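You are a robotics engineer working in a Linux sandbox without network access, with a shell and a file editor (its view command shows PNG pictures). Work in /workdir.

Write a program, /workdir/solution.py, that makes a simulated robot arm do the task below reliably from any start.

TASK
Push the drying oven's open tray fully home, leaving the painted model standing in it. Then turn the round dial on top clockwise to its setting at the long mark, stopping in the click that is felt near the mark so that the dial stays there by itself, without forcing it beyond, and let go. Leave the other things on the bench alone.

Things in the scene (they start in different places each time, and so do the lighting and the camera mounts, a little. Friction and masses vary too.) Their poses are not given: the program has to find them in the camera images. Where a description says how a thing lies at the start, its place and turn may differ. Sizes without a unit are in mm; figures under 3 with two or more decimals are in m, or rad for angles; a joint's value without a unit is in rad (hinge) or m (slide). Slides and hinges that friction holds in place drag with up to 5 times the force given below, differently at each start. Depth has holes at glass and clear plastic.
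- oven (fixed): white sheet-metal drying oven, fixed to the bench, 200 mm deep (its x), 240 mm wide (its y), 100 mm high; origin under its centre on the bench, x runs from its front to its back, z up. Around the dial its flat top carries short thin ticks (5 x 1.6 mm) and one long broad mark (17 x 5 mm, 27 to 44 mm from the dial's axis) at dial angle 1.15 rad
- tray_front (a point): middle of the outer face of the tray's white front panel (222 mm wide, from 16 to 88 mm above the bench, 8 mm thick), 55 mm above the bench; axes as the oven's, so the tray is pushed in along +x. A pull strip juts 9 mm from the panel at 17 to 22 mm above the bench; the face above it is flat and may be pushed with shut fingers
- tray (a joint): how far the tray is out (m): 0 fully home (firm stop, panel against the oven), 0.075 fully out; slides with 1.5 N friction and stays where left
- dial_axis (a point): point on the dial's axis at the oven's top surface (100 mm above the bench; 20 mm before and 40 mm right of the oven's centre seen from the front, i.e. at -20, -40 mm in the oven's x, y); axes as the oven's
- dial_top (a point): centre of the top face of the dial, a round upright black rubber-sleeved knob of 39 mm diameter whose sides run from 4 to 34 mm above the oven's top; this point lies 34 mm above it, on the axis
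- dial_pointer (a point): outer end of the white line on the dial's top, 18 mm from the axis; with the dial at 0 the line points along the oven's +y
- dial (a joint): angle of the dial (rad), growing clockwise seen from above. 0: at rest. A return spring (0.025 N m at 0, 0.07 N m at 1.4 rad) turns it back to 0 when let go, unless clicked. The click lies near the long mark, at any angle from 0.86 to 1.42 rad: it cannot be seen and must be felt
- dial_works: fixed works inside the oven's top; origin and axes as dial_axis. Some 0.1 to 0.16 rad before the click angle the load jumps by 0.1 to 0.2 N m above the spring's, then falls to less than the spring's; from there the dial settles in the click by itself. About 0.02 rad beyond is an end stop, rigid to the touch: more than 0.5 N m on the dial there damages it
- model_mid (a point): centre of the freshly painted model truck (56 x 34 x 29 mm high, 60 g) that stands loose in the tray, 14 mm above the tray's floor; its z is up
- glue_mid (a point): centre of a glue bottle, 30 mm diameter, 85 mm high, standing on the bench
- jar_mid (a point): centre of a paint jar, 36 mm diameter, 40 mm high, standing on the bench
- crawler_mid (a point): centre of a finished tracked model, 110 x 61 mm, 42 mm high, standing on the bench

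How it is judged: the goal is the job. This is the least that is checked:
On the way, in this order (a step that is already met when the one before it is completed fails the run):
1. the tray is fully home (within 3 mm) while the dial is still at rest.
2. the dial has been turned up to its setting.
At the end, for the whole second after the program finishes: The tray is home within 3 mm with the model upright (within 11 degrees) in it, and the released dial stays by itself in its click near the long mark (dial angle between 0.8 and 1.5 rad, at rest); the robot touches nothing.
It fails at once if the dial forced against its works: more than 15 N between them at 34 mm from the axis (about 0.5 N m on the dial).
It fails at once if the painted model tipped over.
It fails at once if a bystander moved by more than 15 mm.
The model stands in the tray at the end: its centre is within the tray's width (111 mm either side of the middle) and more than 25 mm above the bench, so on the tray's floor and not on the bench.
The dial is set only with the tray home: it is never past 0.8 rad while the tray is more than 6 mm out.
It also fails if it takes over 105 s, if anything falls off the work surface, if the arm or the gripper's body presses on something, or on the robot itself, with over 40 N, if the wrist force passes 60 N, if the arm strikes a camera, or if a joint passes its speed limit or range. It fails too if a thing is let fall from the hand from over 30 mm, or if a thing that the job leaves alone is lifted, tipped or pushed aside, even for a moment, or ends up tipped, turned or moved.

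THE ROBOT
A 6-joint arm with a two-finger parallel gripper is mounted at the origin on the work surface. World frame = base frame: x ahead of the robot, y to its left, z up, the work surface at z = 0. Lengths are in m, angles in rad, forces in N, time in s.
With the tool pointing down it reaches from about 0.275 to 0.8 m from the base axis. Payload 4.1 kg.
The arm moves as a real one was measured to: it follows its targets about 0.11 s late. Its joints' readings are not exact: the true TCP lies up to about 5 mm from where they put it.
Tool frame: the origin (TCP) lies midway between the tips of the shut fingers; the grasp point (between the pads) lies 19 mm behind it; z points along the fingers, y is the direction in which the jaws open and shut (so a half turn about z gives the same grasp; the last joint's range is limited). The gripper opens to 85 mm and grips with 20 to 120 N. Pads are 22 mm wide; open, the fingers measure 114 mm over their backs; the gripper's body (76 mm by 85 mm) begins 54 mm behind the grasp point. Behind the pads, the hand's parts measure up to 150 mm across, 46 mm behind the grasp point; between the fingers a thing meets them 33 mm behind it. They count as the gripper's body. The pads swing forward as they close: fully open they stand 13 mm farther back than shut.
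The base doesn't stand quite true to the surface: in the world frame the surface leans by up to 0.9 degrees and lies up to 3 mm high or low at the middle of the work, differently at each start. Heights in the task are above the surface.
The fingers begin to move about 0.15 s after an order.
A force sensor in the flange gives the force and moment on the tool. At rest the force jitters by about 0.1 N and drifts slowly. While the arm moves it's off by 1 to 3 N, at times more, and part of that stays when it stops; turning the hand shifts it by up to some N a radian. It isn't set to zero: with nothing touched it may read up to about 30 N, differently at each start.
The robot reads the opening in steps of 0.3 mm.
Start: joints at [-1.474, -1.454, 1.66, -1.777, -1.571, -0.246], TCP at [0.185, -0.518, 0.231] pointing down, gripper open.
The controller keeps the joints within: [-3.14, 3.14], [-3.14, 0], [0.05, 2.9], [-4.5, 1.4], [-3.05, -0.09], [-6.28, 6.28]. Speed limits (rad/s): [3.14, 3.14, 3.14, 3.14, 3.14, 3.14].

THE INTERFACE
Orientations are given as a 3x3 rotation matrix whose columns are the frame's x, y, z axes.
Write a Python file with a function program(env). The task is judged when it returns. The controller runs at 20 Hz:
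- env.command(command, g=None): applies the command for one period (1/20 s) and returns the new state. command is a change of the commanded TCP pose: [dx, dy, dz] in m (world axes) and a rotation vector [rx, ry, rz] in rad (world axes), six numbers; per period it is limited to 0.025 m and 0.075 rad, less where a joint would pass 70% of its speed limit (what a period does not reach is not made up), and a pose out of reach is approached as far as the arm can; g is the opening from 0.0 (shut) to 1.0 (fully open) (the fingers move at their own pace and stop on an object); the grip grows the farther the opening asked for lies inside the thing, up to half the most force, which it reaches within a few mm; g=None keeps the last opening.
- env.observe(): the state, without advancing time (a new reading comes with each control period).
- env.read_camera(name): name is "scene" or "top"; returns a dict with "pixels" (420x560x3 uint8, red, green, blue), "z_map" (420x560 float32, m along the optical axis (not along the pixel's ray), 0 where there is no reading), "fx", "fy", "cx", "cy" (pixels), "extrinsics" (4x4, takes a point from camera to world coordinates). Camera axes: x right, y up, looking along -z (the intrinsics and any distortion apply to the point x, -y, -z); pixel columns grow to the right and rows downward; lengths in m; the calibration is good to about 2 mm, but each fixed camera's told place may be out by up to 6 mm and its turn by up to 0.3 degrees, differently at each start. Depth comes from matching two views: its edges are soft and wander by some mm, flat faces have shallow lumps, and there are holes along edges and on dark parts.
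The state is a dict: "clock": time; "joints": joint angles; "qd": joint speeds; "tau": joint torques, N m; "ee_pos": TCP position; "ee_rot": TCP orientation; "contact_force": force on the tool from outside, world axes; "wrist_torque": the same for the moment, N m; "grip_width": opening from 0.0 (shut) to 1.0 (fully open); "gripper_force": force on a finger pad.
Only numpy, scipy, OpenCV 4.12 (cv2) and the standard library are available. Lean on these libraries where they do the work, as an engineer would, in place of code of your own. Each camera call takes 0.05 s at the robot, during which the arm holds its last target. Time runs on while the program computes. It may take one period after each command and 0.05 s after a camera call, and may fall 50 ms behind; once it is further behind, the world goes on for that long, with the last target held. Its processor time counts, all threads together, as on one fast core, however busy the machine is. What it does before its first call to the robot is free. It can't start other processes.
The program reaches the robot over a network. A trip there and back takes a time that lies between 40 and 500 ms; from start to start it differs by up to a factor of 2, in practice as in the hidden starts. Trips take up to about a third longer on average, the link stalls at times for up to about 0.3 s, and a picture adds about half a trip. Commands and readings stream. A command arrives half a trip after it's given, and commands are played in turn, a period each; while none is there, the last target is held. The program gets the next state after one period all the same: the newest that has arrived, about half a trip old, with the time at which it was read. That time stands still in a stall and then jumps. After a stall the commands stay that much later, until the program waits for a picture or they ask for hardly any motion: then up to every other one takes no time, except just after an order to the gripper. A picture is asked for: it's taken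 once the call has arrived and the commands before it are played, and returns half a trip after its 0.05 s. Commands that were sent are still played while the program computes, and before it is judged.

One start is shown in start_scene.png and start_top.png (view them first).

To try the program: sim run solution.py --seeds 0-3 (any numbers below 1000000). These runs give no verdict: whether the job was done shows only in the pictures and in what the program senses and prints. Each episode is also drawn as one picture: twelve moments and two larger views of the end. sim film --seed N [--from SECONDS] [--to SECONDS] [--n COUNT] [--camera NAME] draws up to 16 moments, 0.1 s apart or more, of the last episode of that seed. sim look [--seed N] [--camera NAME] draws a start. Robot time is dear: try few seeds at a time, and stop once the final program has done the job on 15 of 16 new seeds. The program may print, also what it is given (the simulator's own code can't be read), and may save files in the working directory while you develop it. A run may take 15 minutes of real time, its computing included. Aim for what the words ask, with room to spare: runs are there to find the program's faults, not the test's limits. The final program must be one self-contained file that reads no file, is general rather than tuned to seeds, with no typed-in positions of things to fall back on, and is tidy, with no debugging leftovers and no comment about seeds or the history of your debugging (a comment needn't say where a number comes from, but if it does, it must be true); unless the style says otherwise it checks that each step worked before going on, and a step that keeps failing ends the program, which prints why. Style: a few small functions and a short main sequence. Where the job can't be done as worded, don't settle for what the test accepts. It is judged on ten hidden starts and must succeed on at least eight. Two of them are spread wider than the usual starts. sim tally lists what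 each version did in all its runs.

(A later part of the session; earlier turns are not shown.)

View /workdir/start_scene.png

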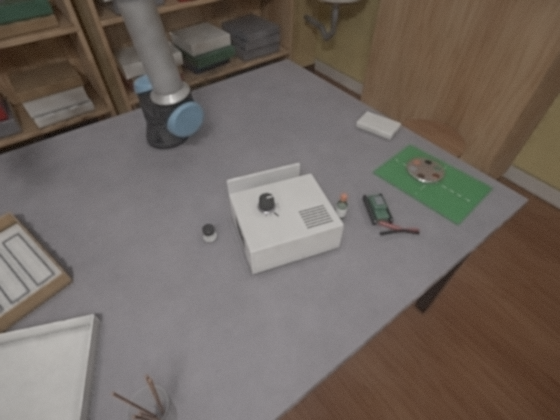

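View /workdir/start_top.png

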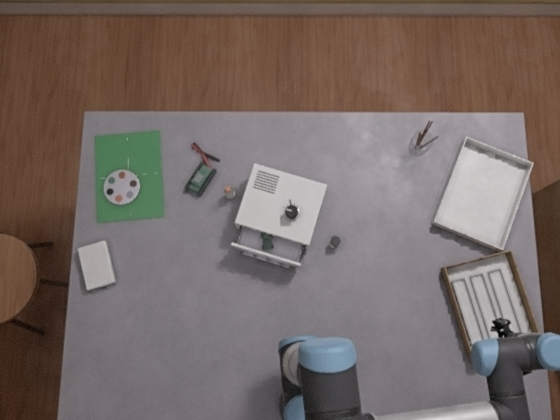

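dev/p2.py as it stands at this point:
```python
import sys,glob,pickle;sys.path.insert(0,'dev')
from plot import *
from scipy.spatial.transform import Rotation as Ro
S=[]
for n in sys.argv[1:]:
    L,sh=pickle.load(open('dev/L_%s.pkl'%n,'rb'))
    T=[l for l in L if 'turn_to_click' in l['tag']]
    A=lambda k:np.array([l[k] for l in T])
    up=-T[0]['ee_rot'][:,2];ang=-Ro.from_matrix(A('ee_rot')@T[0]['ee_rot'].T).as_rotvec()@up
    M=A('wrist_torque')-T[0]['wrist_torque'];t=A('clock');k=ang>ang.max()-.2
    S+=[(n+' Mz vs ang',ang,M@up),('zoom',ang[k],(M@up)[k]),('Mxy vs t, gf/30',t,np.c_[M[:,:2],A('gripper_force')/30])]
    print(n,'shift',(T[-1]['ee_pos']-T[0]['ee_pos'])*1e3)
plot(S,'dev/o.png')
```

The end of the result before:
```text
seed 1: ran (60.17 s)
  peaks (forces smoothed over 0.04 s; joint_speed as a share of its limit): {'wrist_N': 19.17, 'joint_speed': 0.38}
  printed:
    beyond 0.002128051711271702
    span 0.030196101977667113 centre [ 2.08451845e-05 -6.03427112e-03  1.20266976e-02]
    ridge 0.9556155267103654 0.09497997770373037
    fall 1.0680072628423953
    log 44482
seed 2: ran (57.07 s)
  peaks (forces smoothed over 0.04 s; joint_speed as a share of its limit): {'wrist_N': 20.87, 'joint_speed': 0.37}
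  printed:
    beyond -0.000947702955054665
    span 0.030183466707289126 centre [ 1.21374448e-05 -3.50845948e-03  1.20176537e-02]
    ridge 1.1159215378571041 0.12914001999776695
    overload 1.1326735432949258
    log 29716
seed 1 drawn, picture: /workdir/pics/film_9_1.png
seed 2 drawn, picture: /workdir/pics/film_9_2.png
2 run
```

```bash
cd /workdir; python3 dev/p2.py 44482 29716
```

View /workdir/dev/o.png

View /workdir/pics/film_9_1.png

```text
44482 shift [-0.23026997 -1.05971821 -0.00560968]
29716 shift [-0.37663264 -0.46576508 -0.01709442]
```

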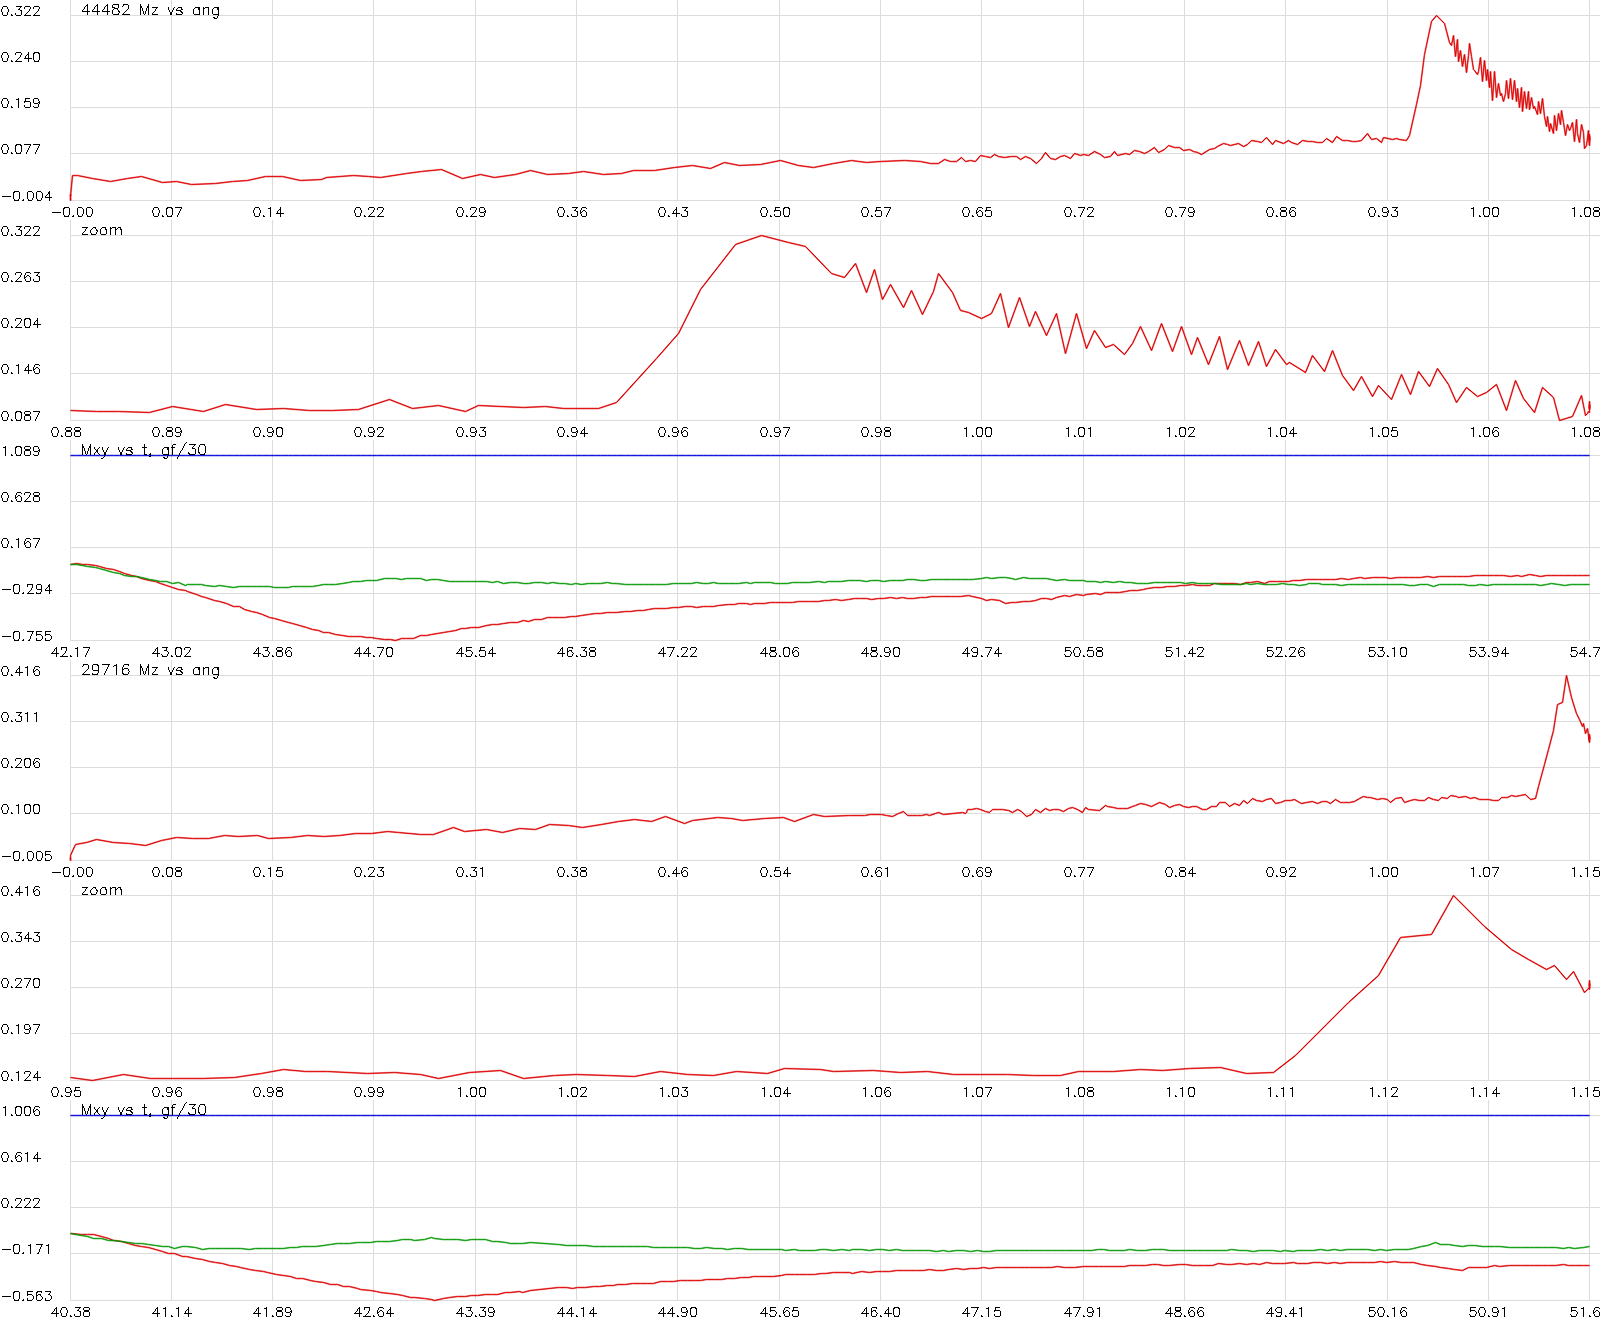

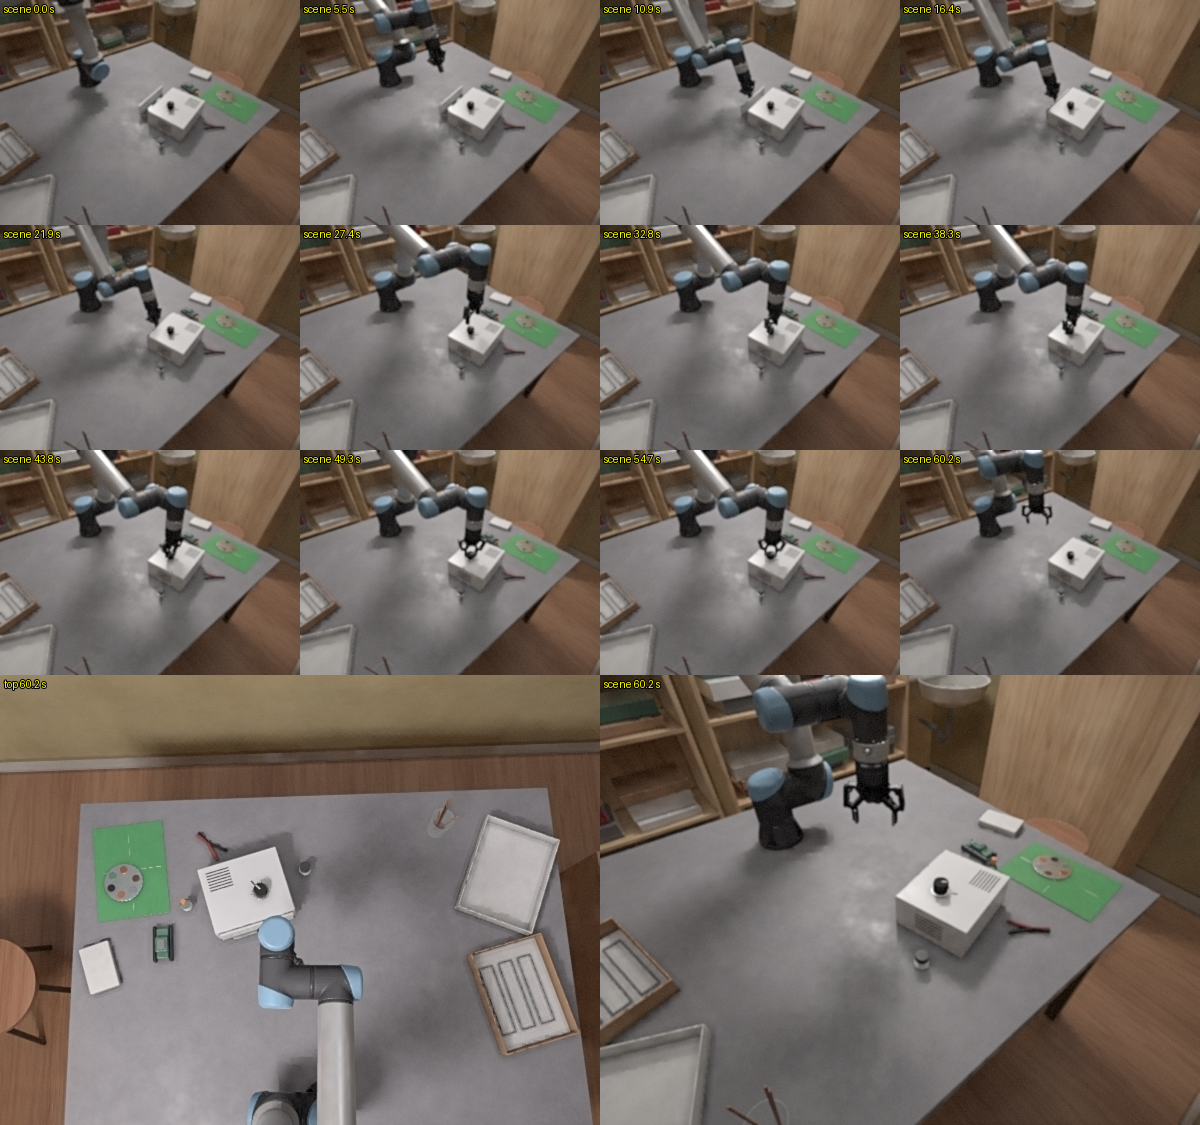

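```bash
cd /workdir; cat > dev/exp2.py <<'E'

def turn_to_click(arm, up, unloaded):
    start = arm.rot
    angle = lambda rot: -Rotation.from_matrix(rot @ start.T).as_rotvec() @ up
    hist = []
    base = None; low=9
    while angle(arm.rot) < 1.5:
        a = angle(arm.state["ee_rot"])
        load = (arm.mean("wrist_torque", 2) - unloaded) @ up
        hist.append((a, load))
        if base is None and a > 0.62:
            b = np.median([l for x, l in hist if a - 0.12 < x < a - 0.02])
            if load > b + 0.05:
                base = b; a0=a
                print("ridge", a, b)
        if base is not None and a>a0+.05:
            low=min(low,load)
            if load>low+.06: print("stop",a);break
        if base is not None and load > base+0.33:
            print("overload", a)
            break
        rate = 0.25 if angle(arm.rot) < 0.6 else 0.04 if base is None else 0.015
        arm.step(give_way(arm, unloaded, up), -up * rate * PERIOD)
    for _ in range(10): arm.step(turn=up*.002)
    arm.wait(1.0)
E
cat solution.py dev/exp2.py dev/wrap.py > dev/run.py; cp dev/L_44482.pkl dev/L_a1.pkl; cp dev/L_29716.pkl dev/L_a2.pkl; sim run dev/run.py --seeds 2-4 | tee dev/out; python3 dev/p2.py $(awk '/ log /{print $2}' dev/out)
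```

View /workdir/dev/o.png

```text
seed 2: ran (74.07 s)
  peaks (forces smoothed over 0.04 s; joint_speed as a share of its limit): {'wrist_N': 20.87, 'joint_speed': 0.37}
  printed:
    beyond -0.000947702955054665
    span 0.030183466707289126 centre [ 1.21374448e-05 -3.50845948e-03  1.20176537e-02]
    ridge 1.1154293494063547 0.13000525916647554
    stop 1.296496965473623
    log 29716
seed 3: ran (55.61 s)
  peaks (forces smoothed over 0.04 s; joint_speed as a share of its limit): {'wrist_N': 21.97, 'joint_speed': 0.37}
  printed:
    beyond -0.0004060373063265508
    span 0.030151660150155565 centre [-5.36823085e-06  4.72805544e-04  1.20264203e-02]
    ridge 0.9574378877656576 0.09495544672094106
    overload 0.9760259038810923
    log 22646
seed 4: ran (69.2 s)
  peaks (forces smoothed over 0.04 s; joint_speed as a share of its limit): {'wrist_N': 21.77, 'joint_speed': 0.35}
  printed:
    beyond 0.004334110147541996
    span 0.0302281126362495 centre [ 2.28436807e-05 -4.60464303e-03  1.20273388e-02]
    ridge 0.927826172767003 0.16834450816342872
    stop 1.1098423170782081
    log 40808
seed 2 drawn, picture: /workdir/pics/film_12_2.png
seed 3 drawn, picture: /workdir/pics/film_12_3.png
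seed 4 drawn, picture: /workdir/pics/film_12_4.png
3 run
29716 shift [-0.44401549 -0.4993635  -0.0199963 ]
22646 shift [0.01772358 0.1025215  0.0190041 ]
40808 shift [-0.33929211 -0.39823565  0.01212812]
```

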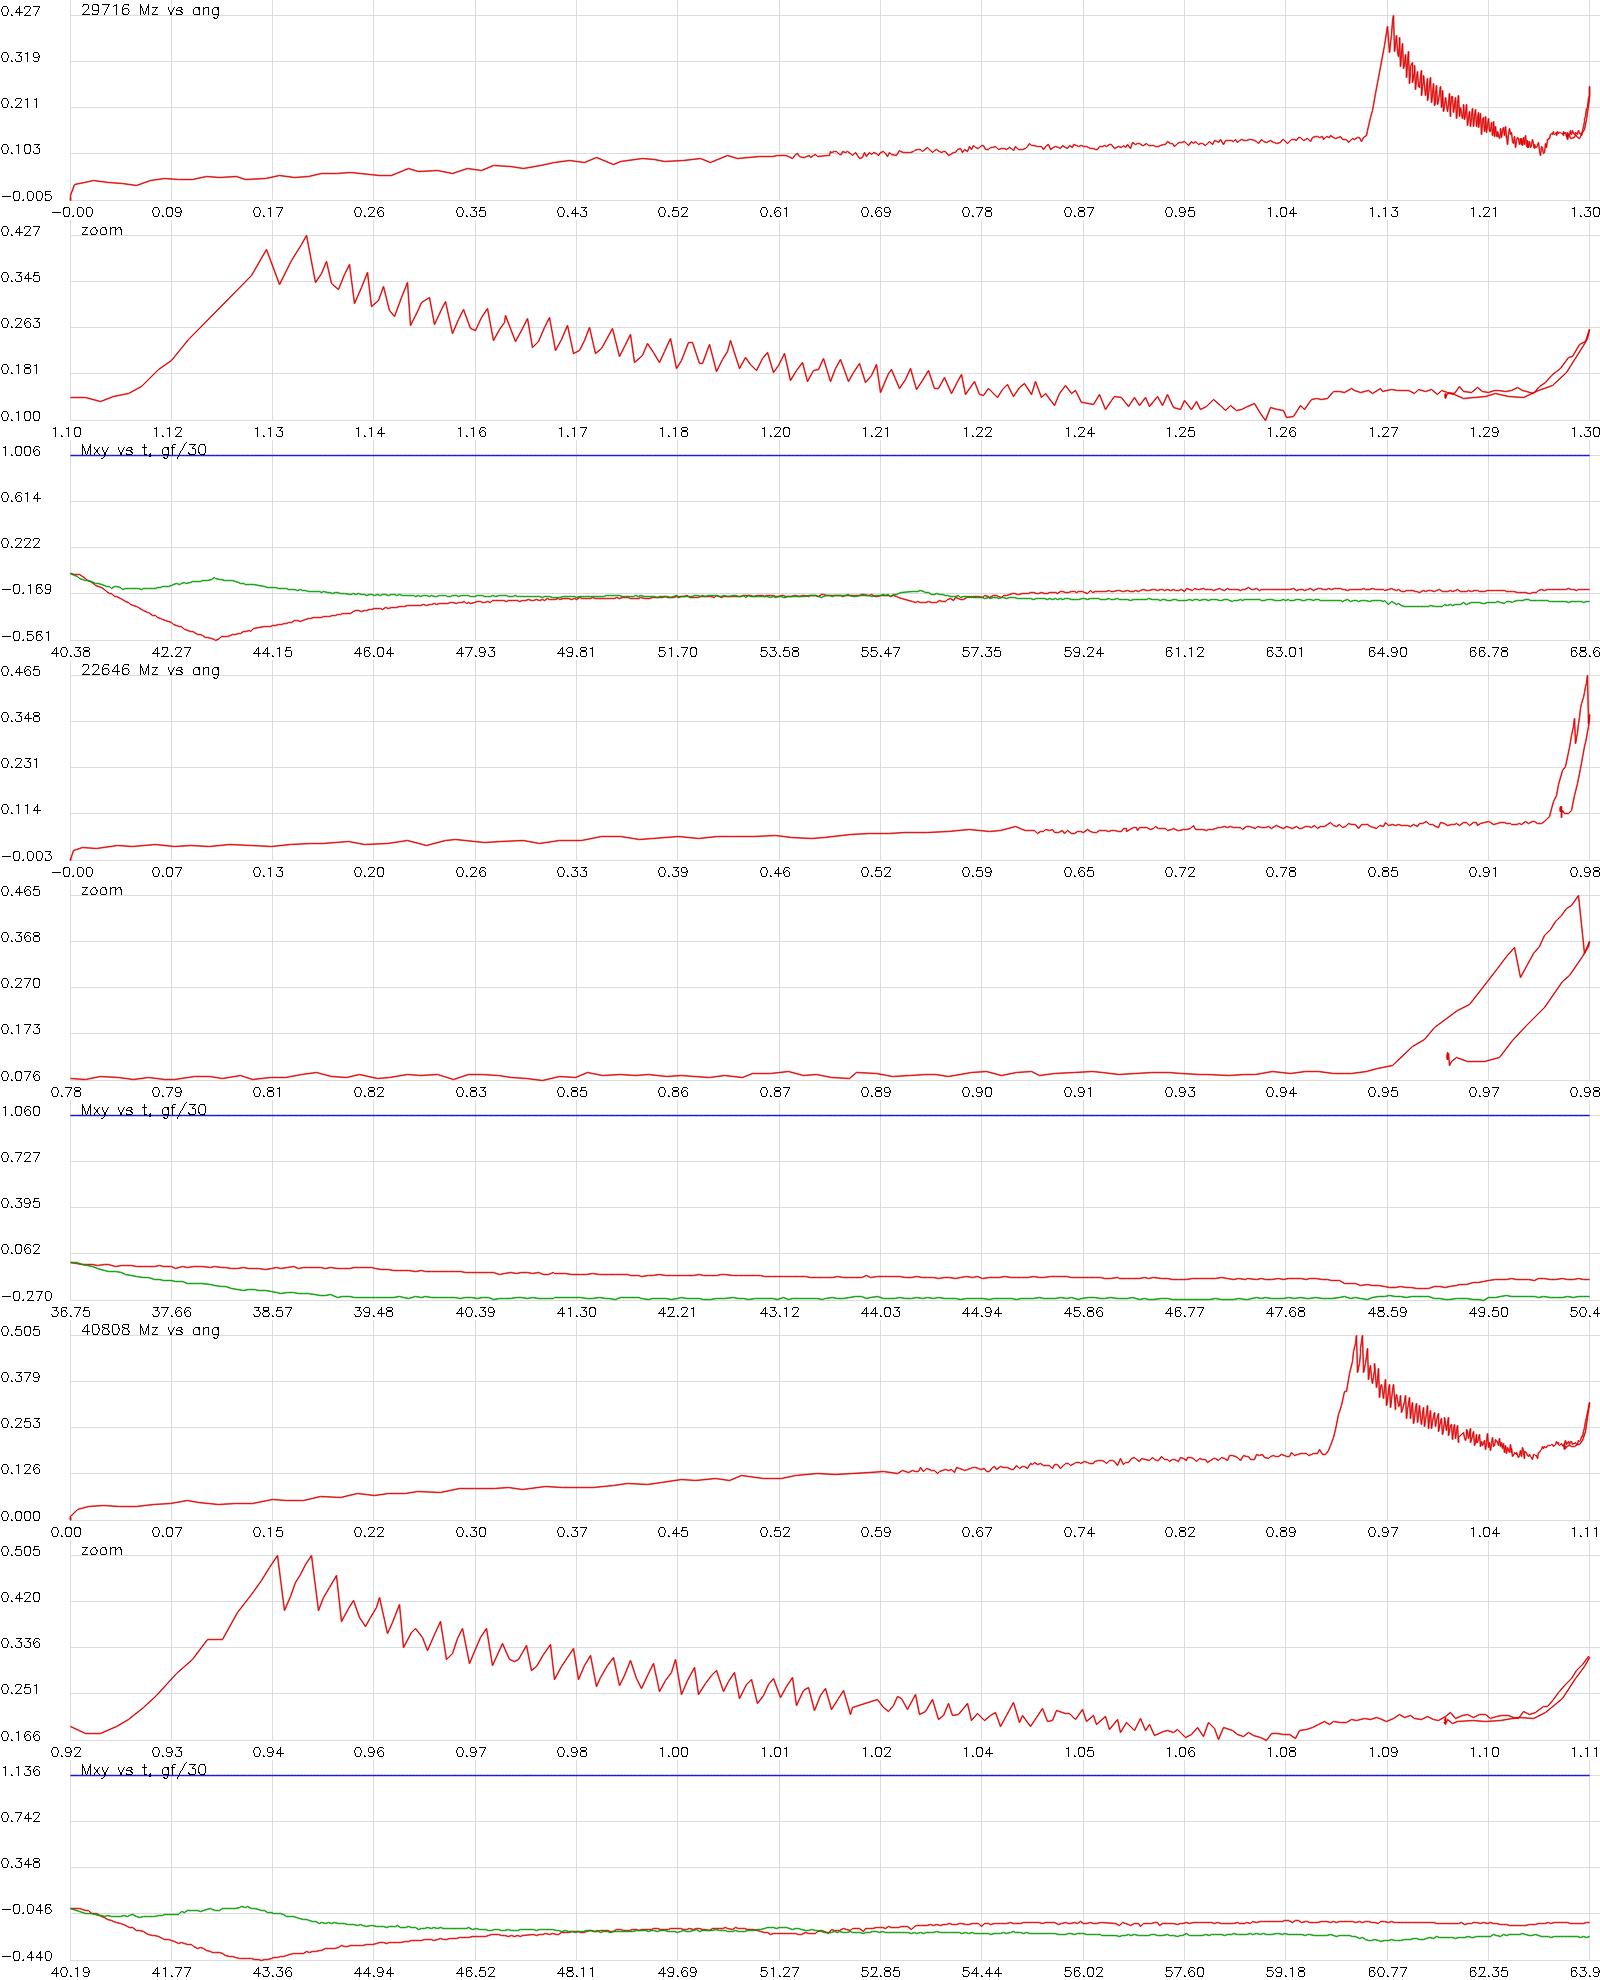

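```bash
cd /workdir; cat > dev/exp2.py <<'E'

def turn_to_click(arm, up, unloaded):
    start = arm.rot
    angle = lambda rot: -Rotation.from_matrix(rot @ start.T).as_rotvec() @ up
    hist = []
    base = None; low=9;a0=9
    while angle(arm.rot) < 1.5:
        a = angle(arm.state["ee_rot"])
        load = (arm.mean("wrist_torque", 1) - unloaded) @ up
        hist.append((a, load))
        if base is None and a > 0.62:
            b = np.median([l for x, l in hist if a - 0.15 < x < a - 0.02])
            if load > b + 0.05:
                base = b; a0=a
                print("ridge", a, b, angle(arm.rot))
        if a>a0+.09:
            low=min(low,load)
            if load>low+.09: print("stop",a);break
        rate = 0.2 if angle(arm.rot) < a0+.08 else 0.02
        d=min(rate*PERIOD,max(0,a+.085-angle(arm.rot)))
        arm.step(give_way(arm, unloaded, up), -up * d)
    for _ in range(10): arm.step(turn=up*.002)
    arm.wait(1.0)
E
cat solution.py dev/exp2.py dev/wrap.py > dev/run.py; cp dev/L_22646.pkl dev/L_b3.pkl; cp dev/L_40808.pkl dev/L_b4.pkl; sim run dev/run.py --seeds 3-4 | tee dev/out; python3 dev/p2.py $(awk '/ log /{print $2}' dev/out); sim tally
```

View /workdir/dev/o.png

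```text
seed 3: ran (53.76 s)
  peaks (forces smoothed over 0.04 s; joint_speed as a share of its limit): {'wrist_N': 21.97, 'joint_speed': 0.37}
  printed:
    beyond -0.0004060373063265508
    span 0.030151660150155565 centre [-5.36823085e-06  4.72805544e-04  1.20264203e-02]
    ridge 0.9569578647640826 0.09861529838701169 1.0099999999999991
    stop 1.1405698853430954
    log 22646
seed 4: ran (57.31 s)
  peaks (forces smoothed over 0.04 s; joint_speed as a share of its limit): {'wrist_N': 21.77, 'joint_speed': 0.35}
  printed:
    beyond 0.004334110147541996
    span 0.0302281126362495 centre [ 2.28436807e-05 -4.60464303e-03  1.20273388e-02]
    ridge 0.928737769257702 0.16843534688766978 0.9900000000000005
    stop 1.1099742690718197
    log 40808
seed 3 drawn, picture: /workdir/pics/film_14_3.png
seed 4 drawn, picture: /workdir/pics/film_14_4.png
2 run
22646 shift [0.03581009 0.13744023 0.01249217]
40808 shift [-0.34122091 -0.39696577  0.00489546]
version 1, dev/cap.py: 6 runs, on seeds 0-5; peak wrist force 0 N, highest fall 0 mm, largest shift of a thing to be left alone 0 mm
version 2, dev/exp1.py: 1 runs, on seeds 0; peak wrist force 36 N, highest fall 0 mm, largest shift of a thing to be left alone 0 mm
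version 3, dev/run.py: 2 runs, on seeds 1-2; peak wrist force 21 N, highest fall 0 mm, largest shift of a thing to be left alone 0 mm
version 4, dev/run.py: 3 runs, on seeds 2-4; peak wrist force 22 N, highest fall 0 mm, largest shift of a thing to be left alone 0 mm
version 5, dev/run.py: 2 runs, on seeds 3-4; peak wrist force 22 N, highest fall 0 mm, largest shift of a thing to be left alone 0 mm
The program as it stands hasn't run.
```

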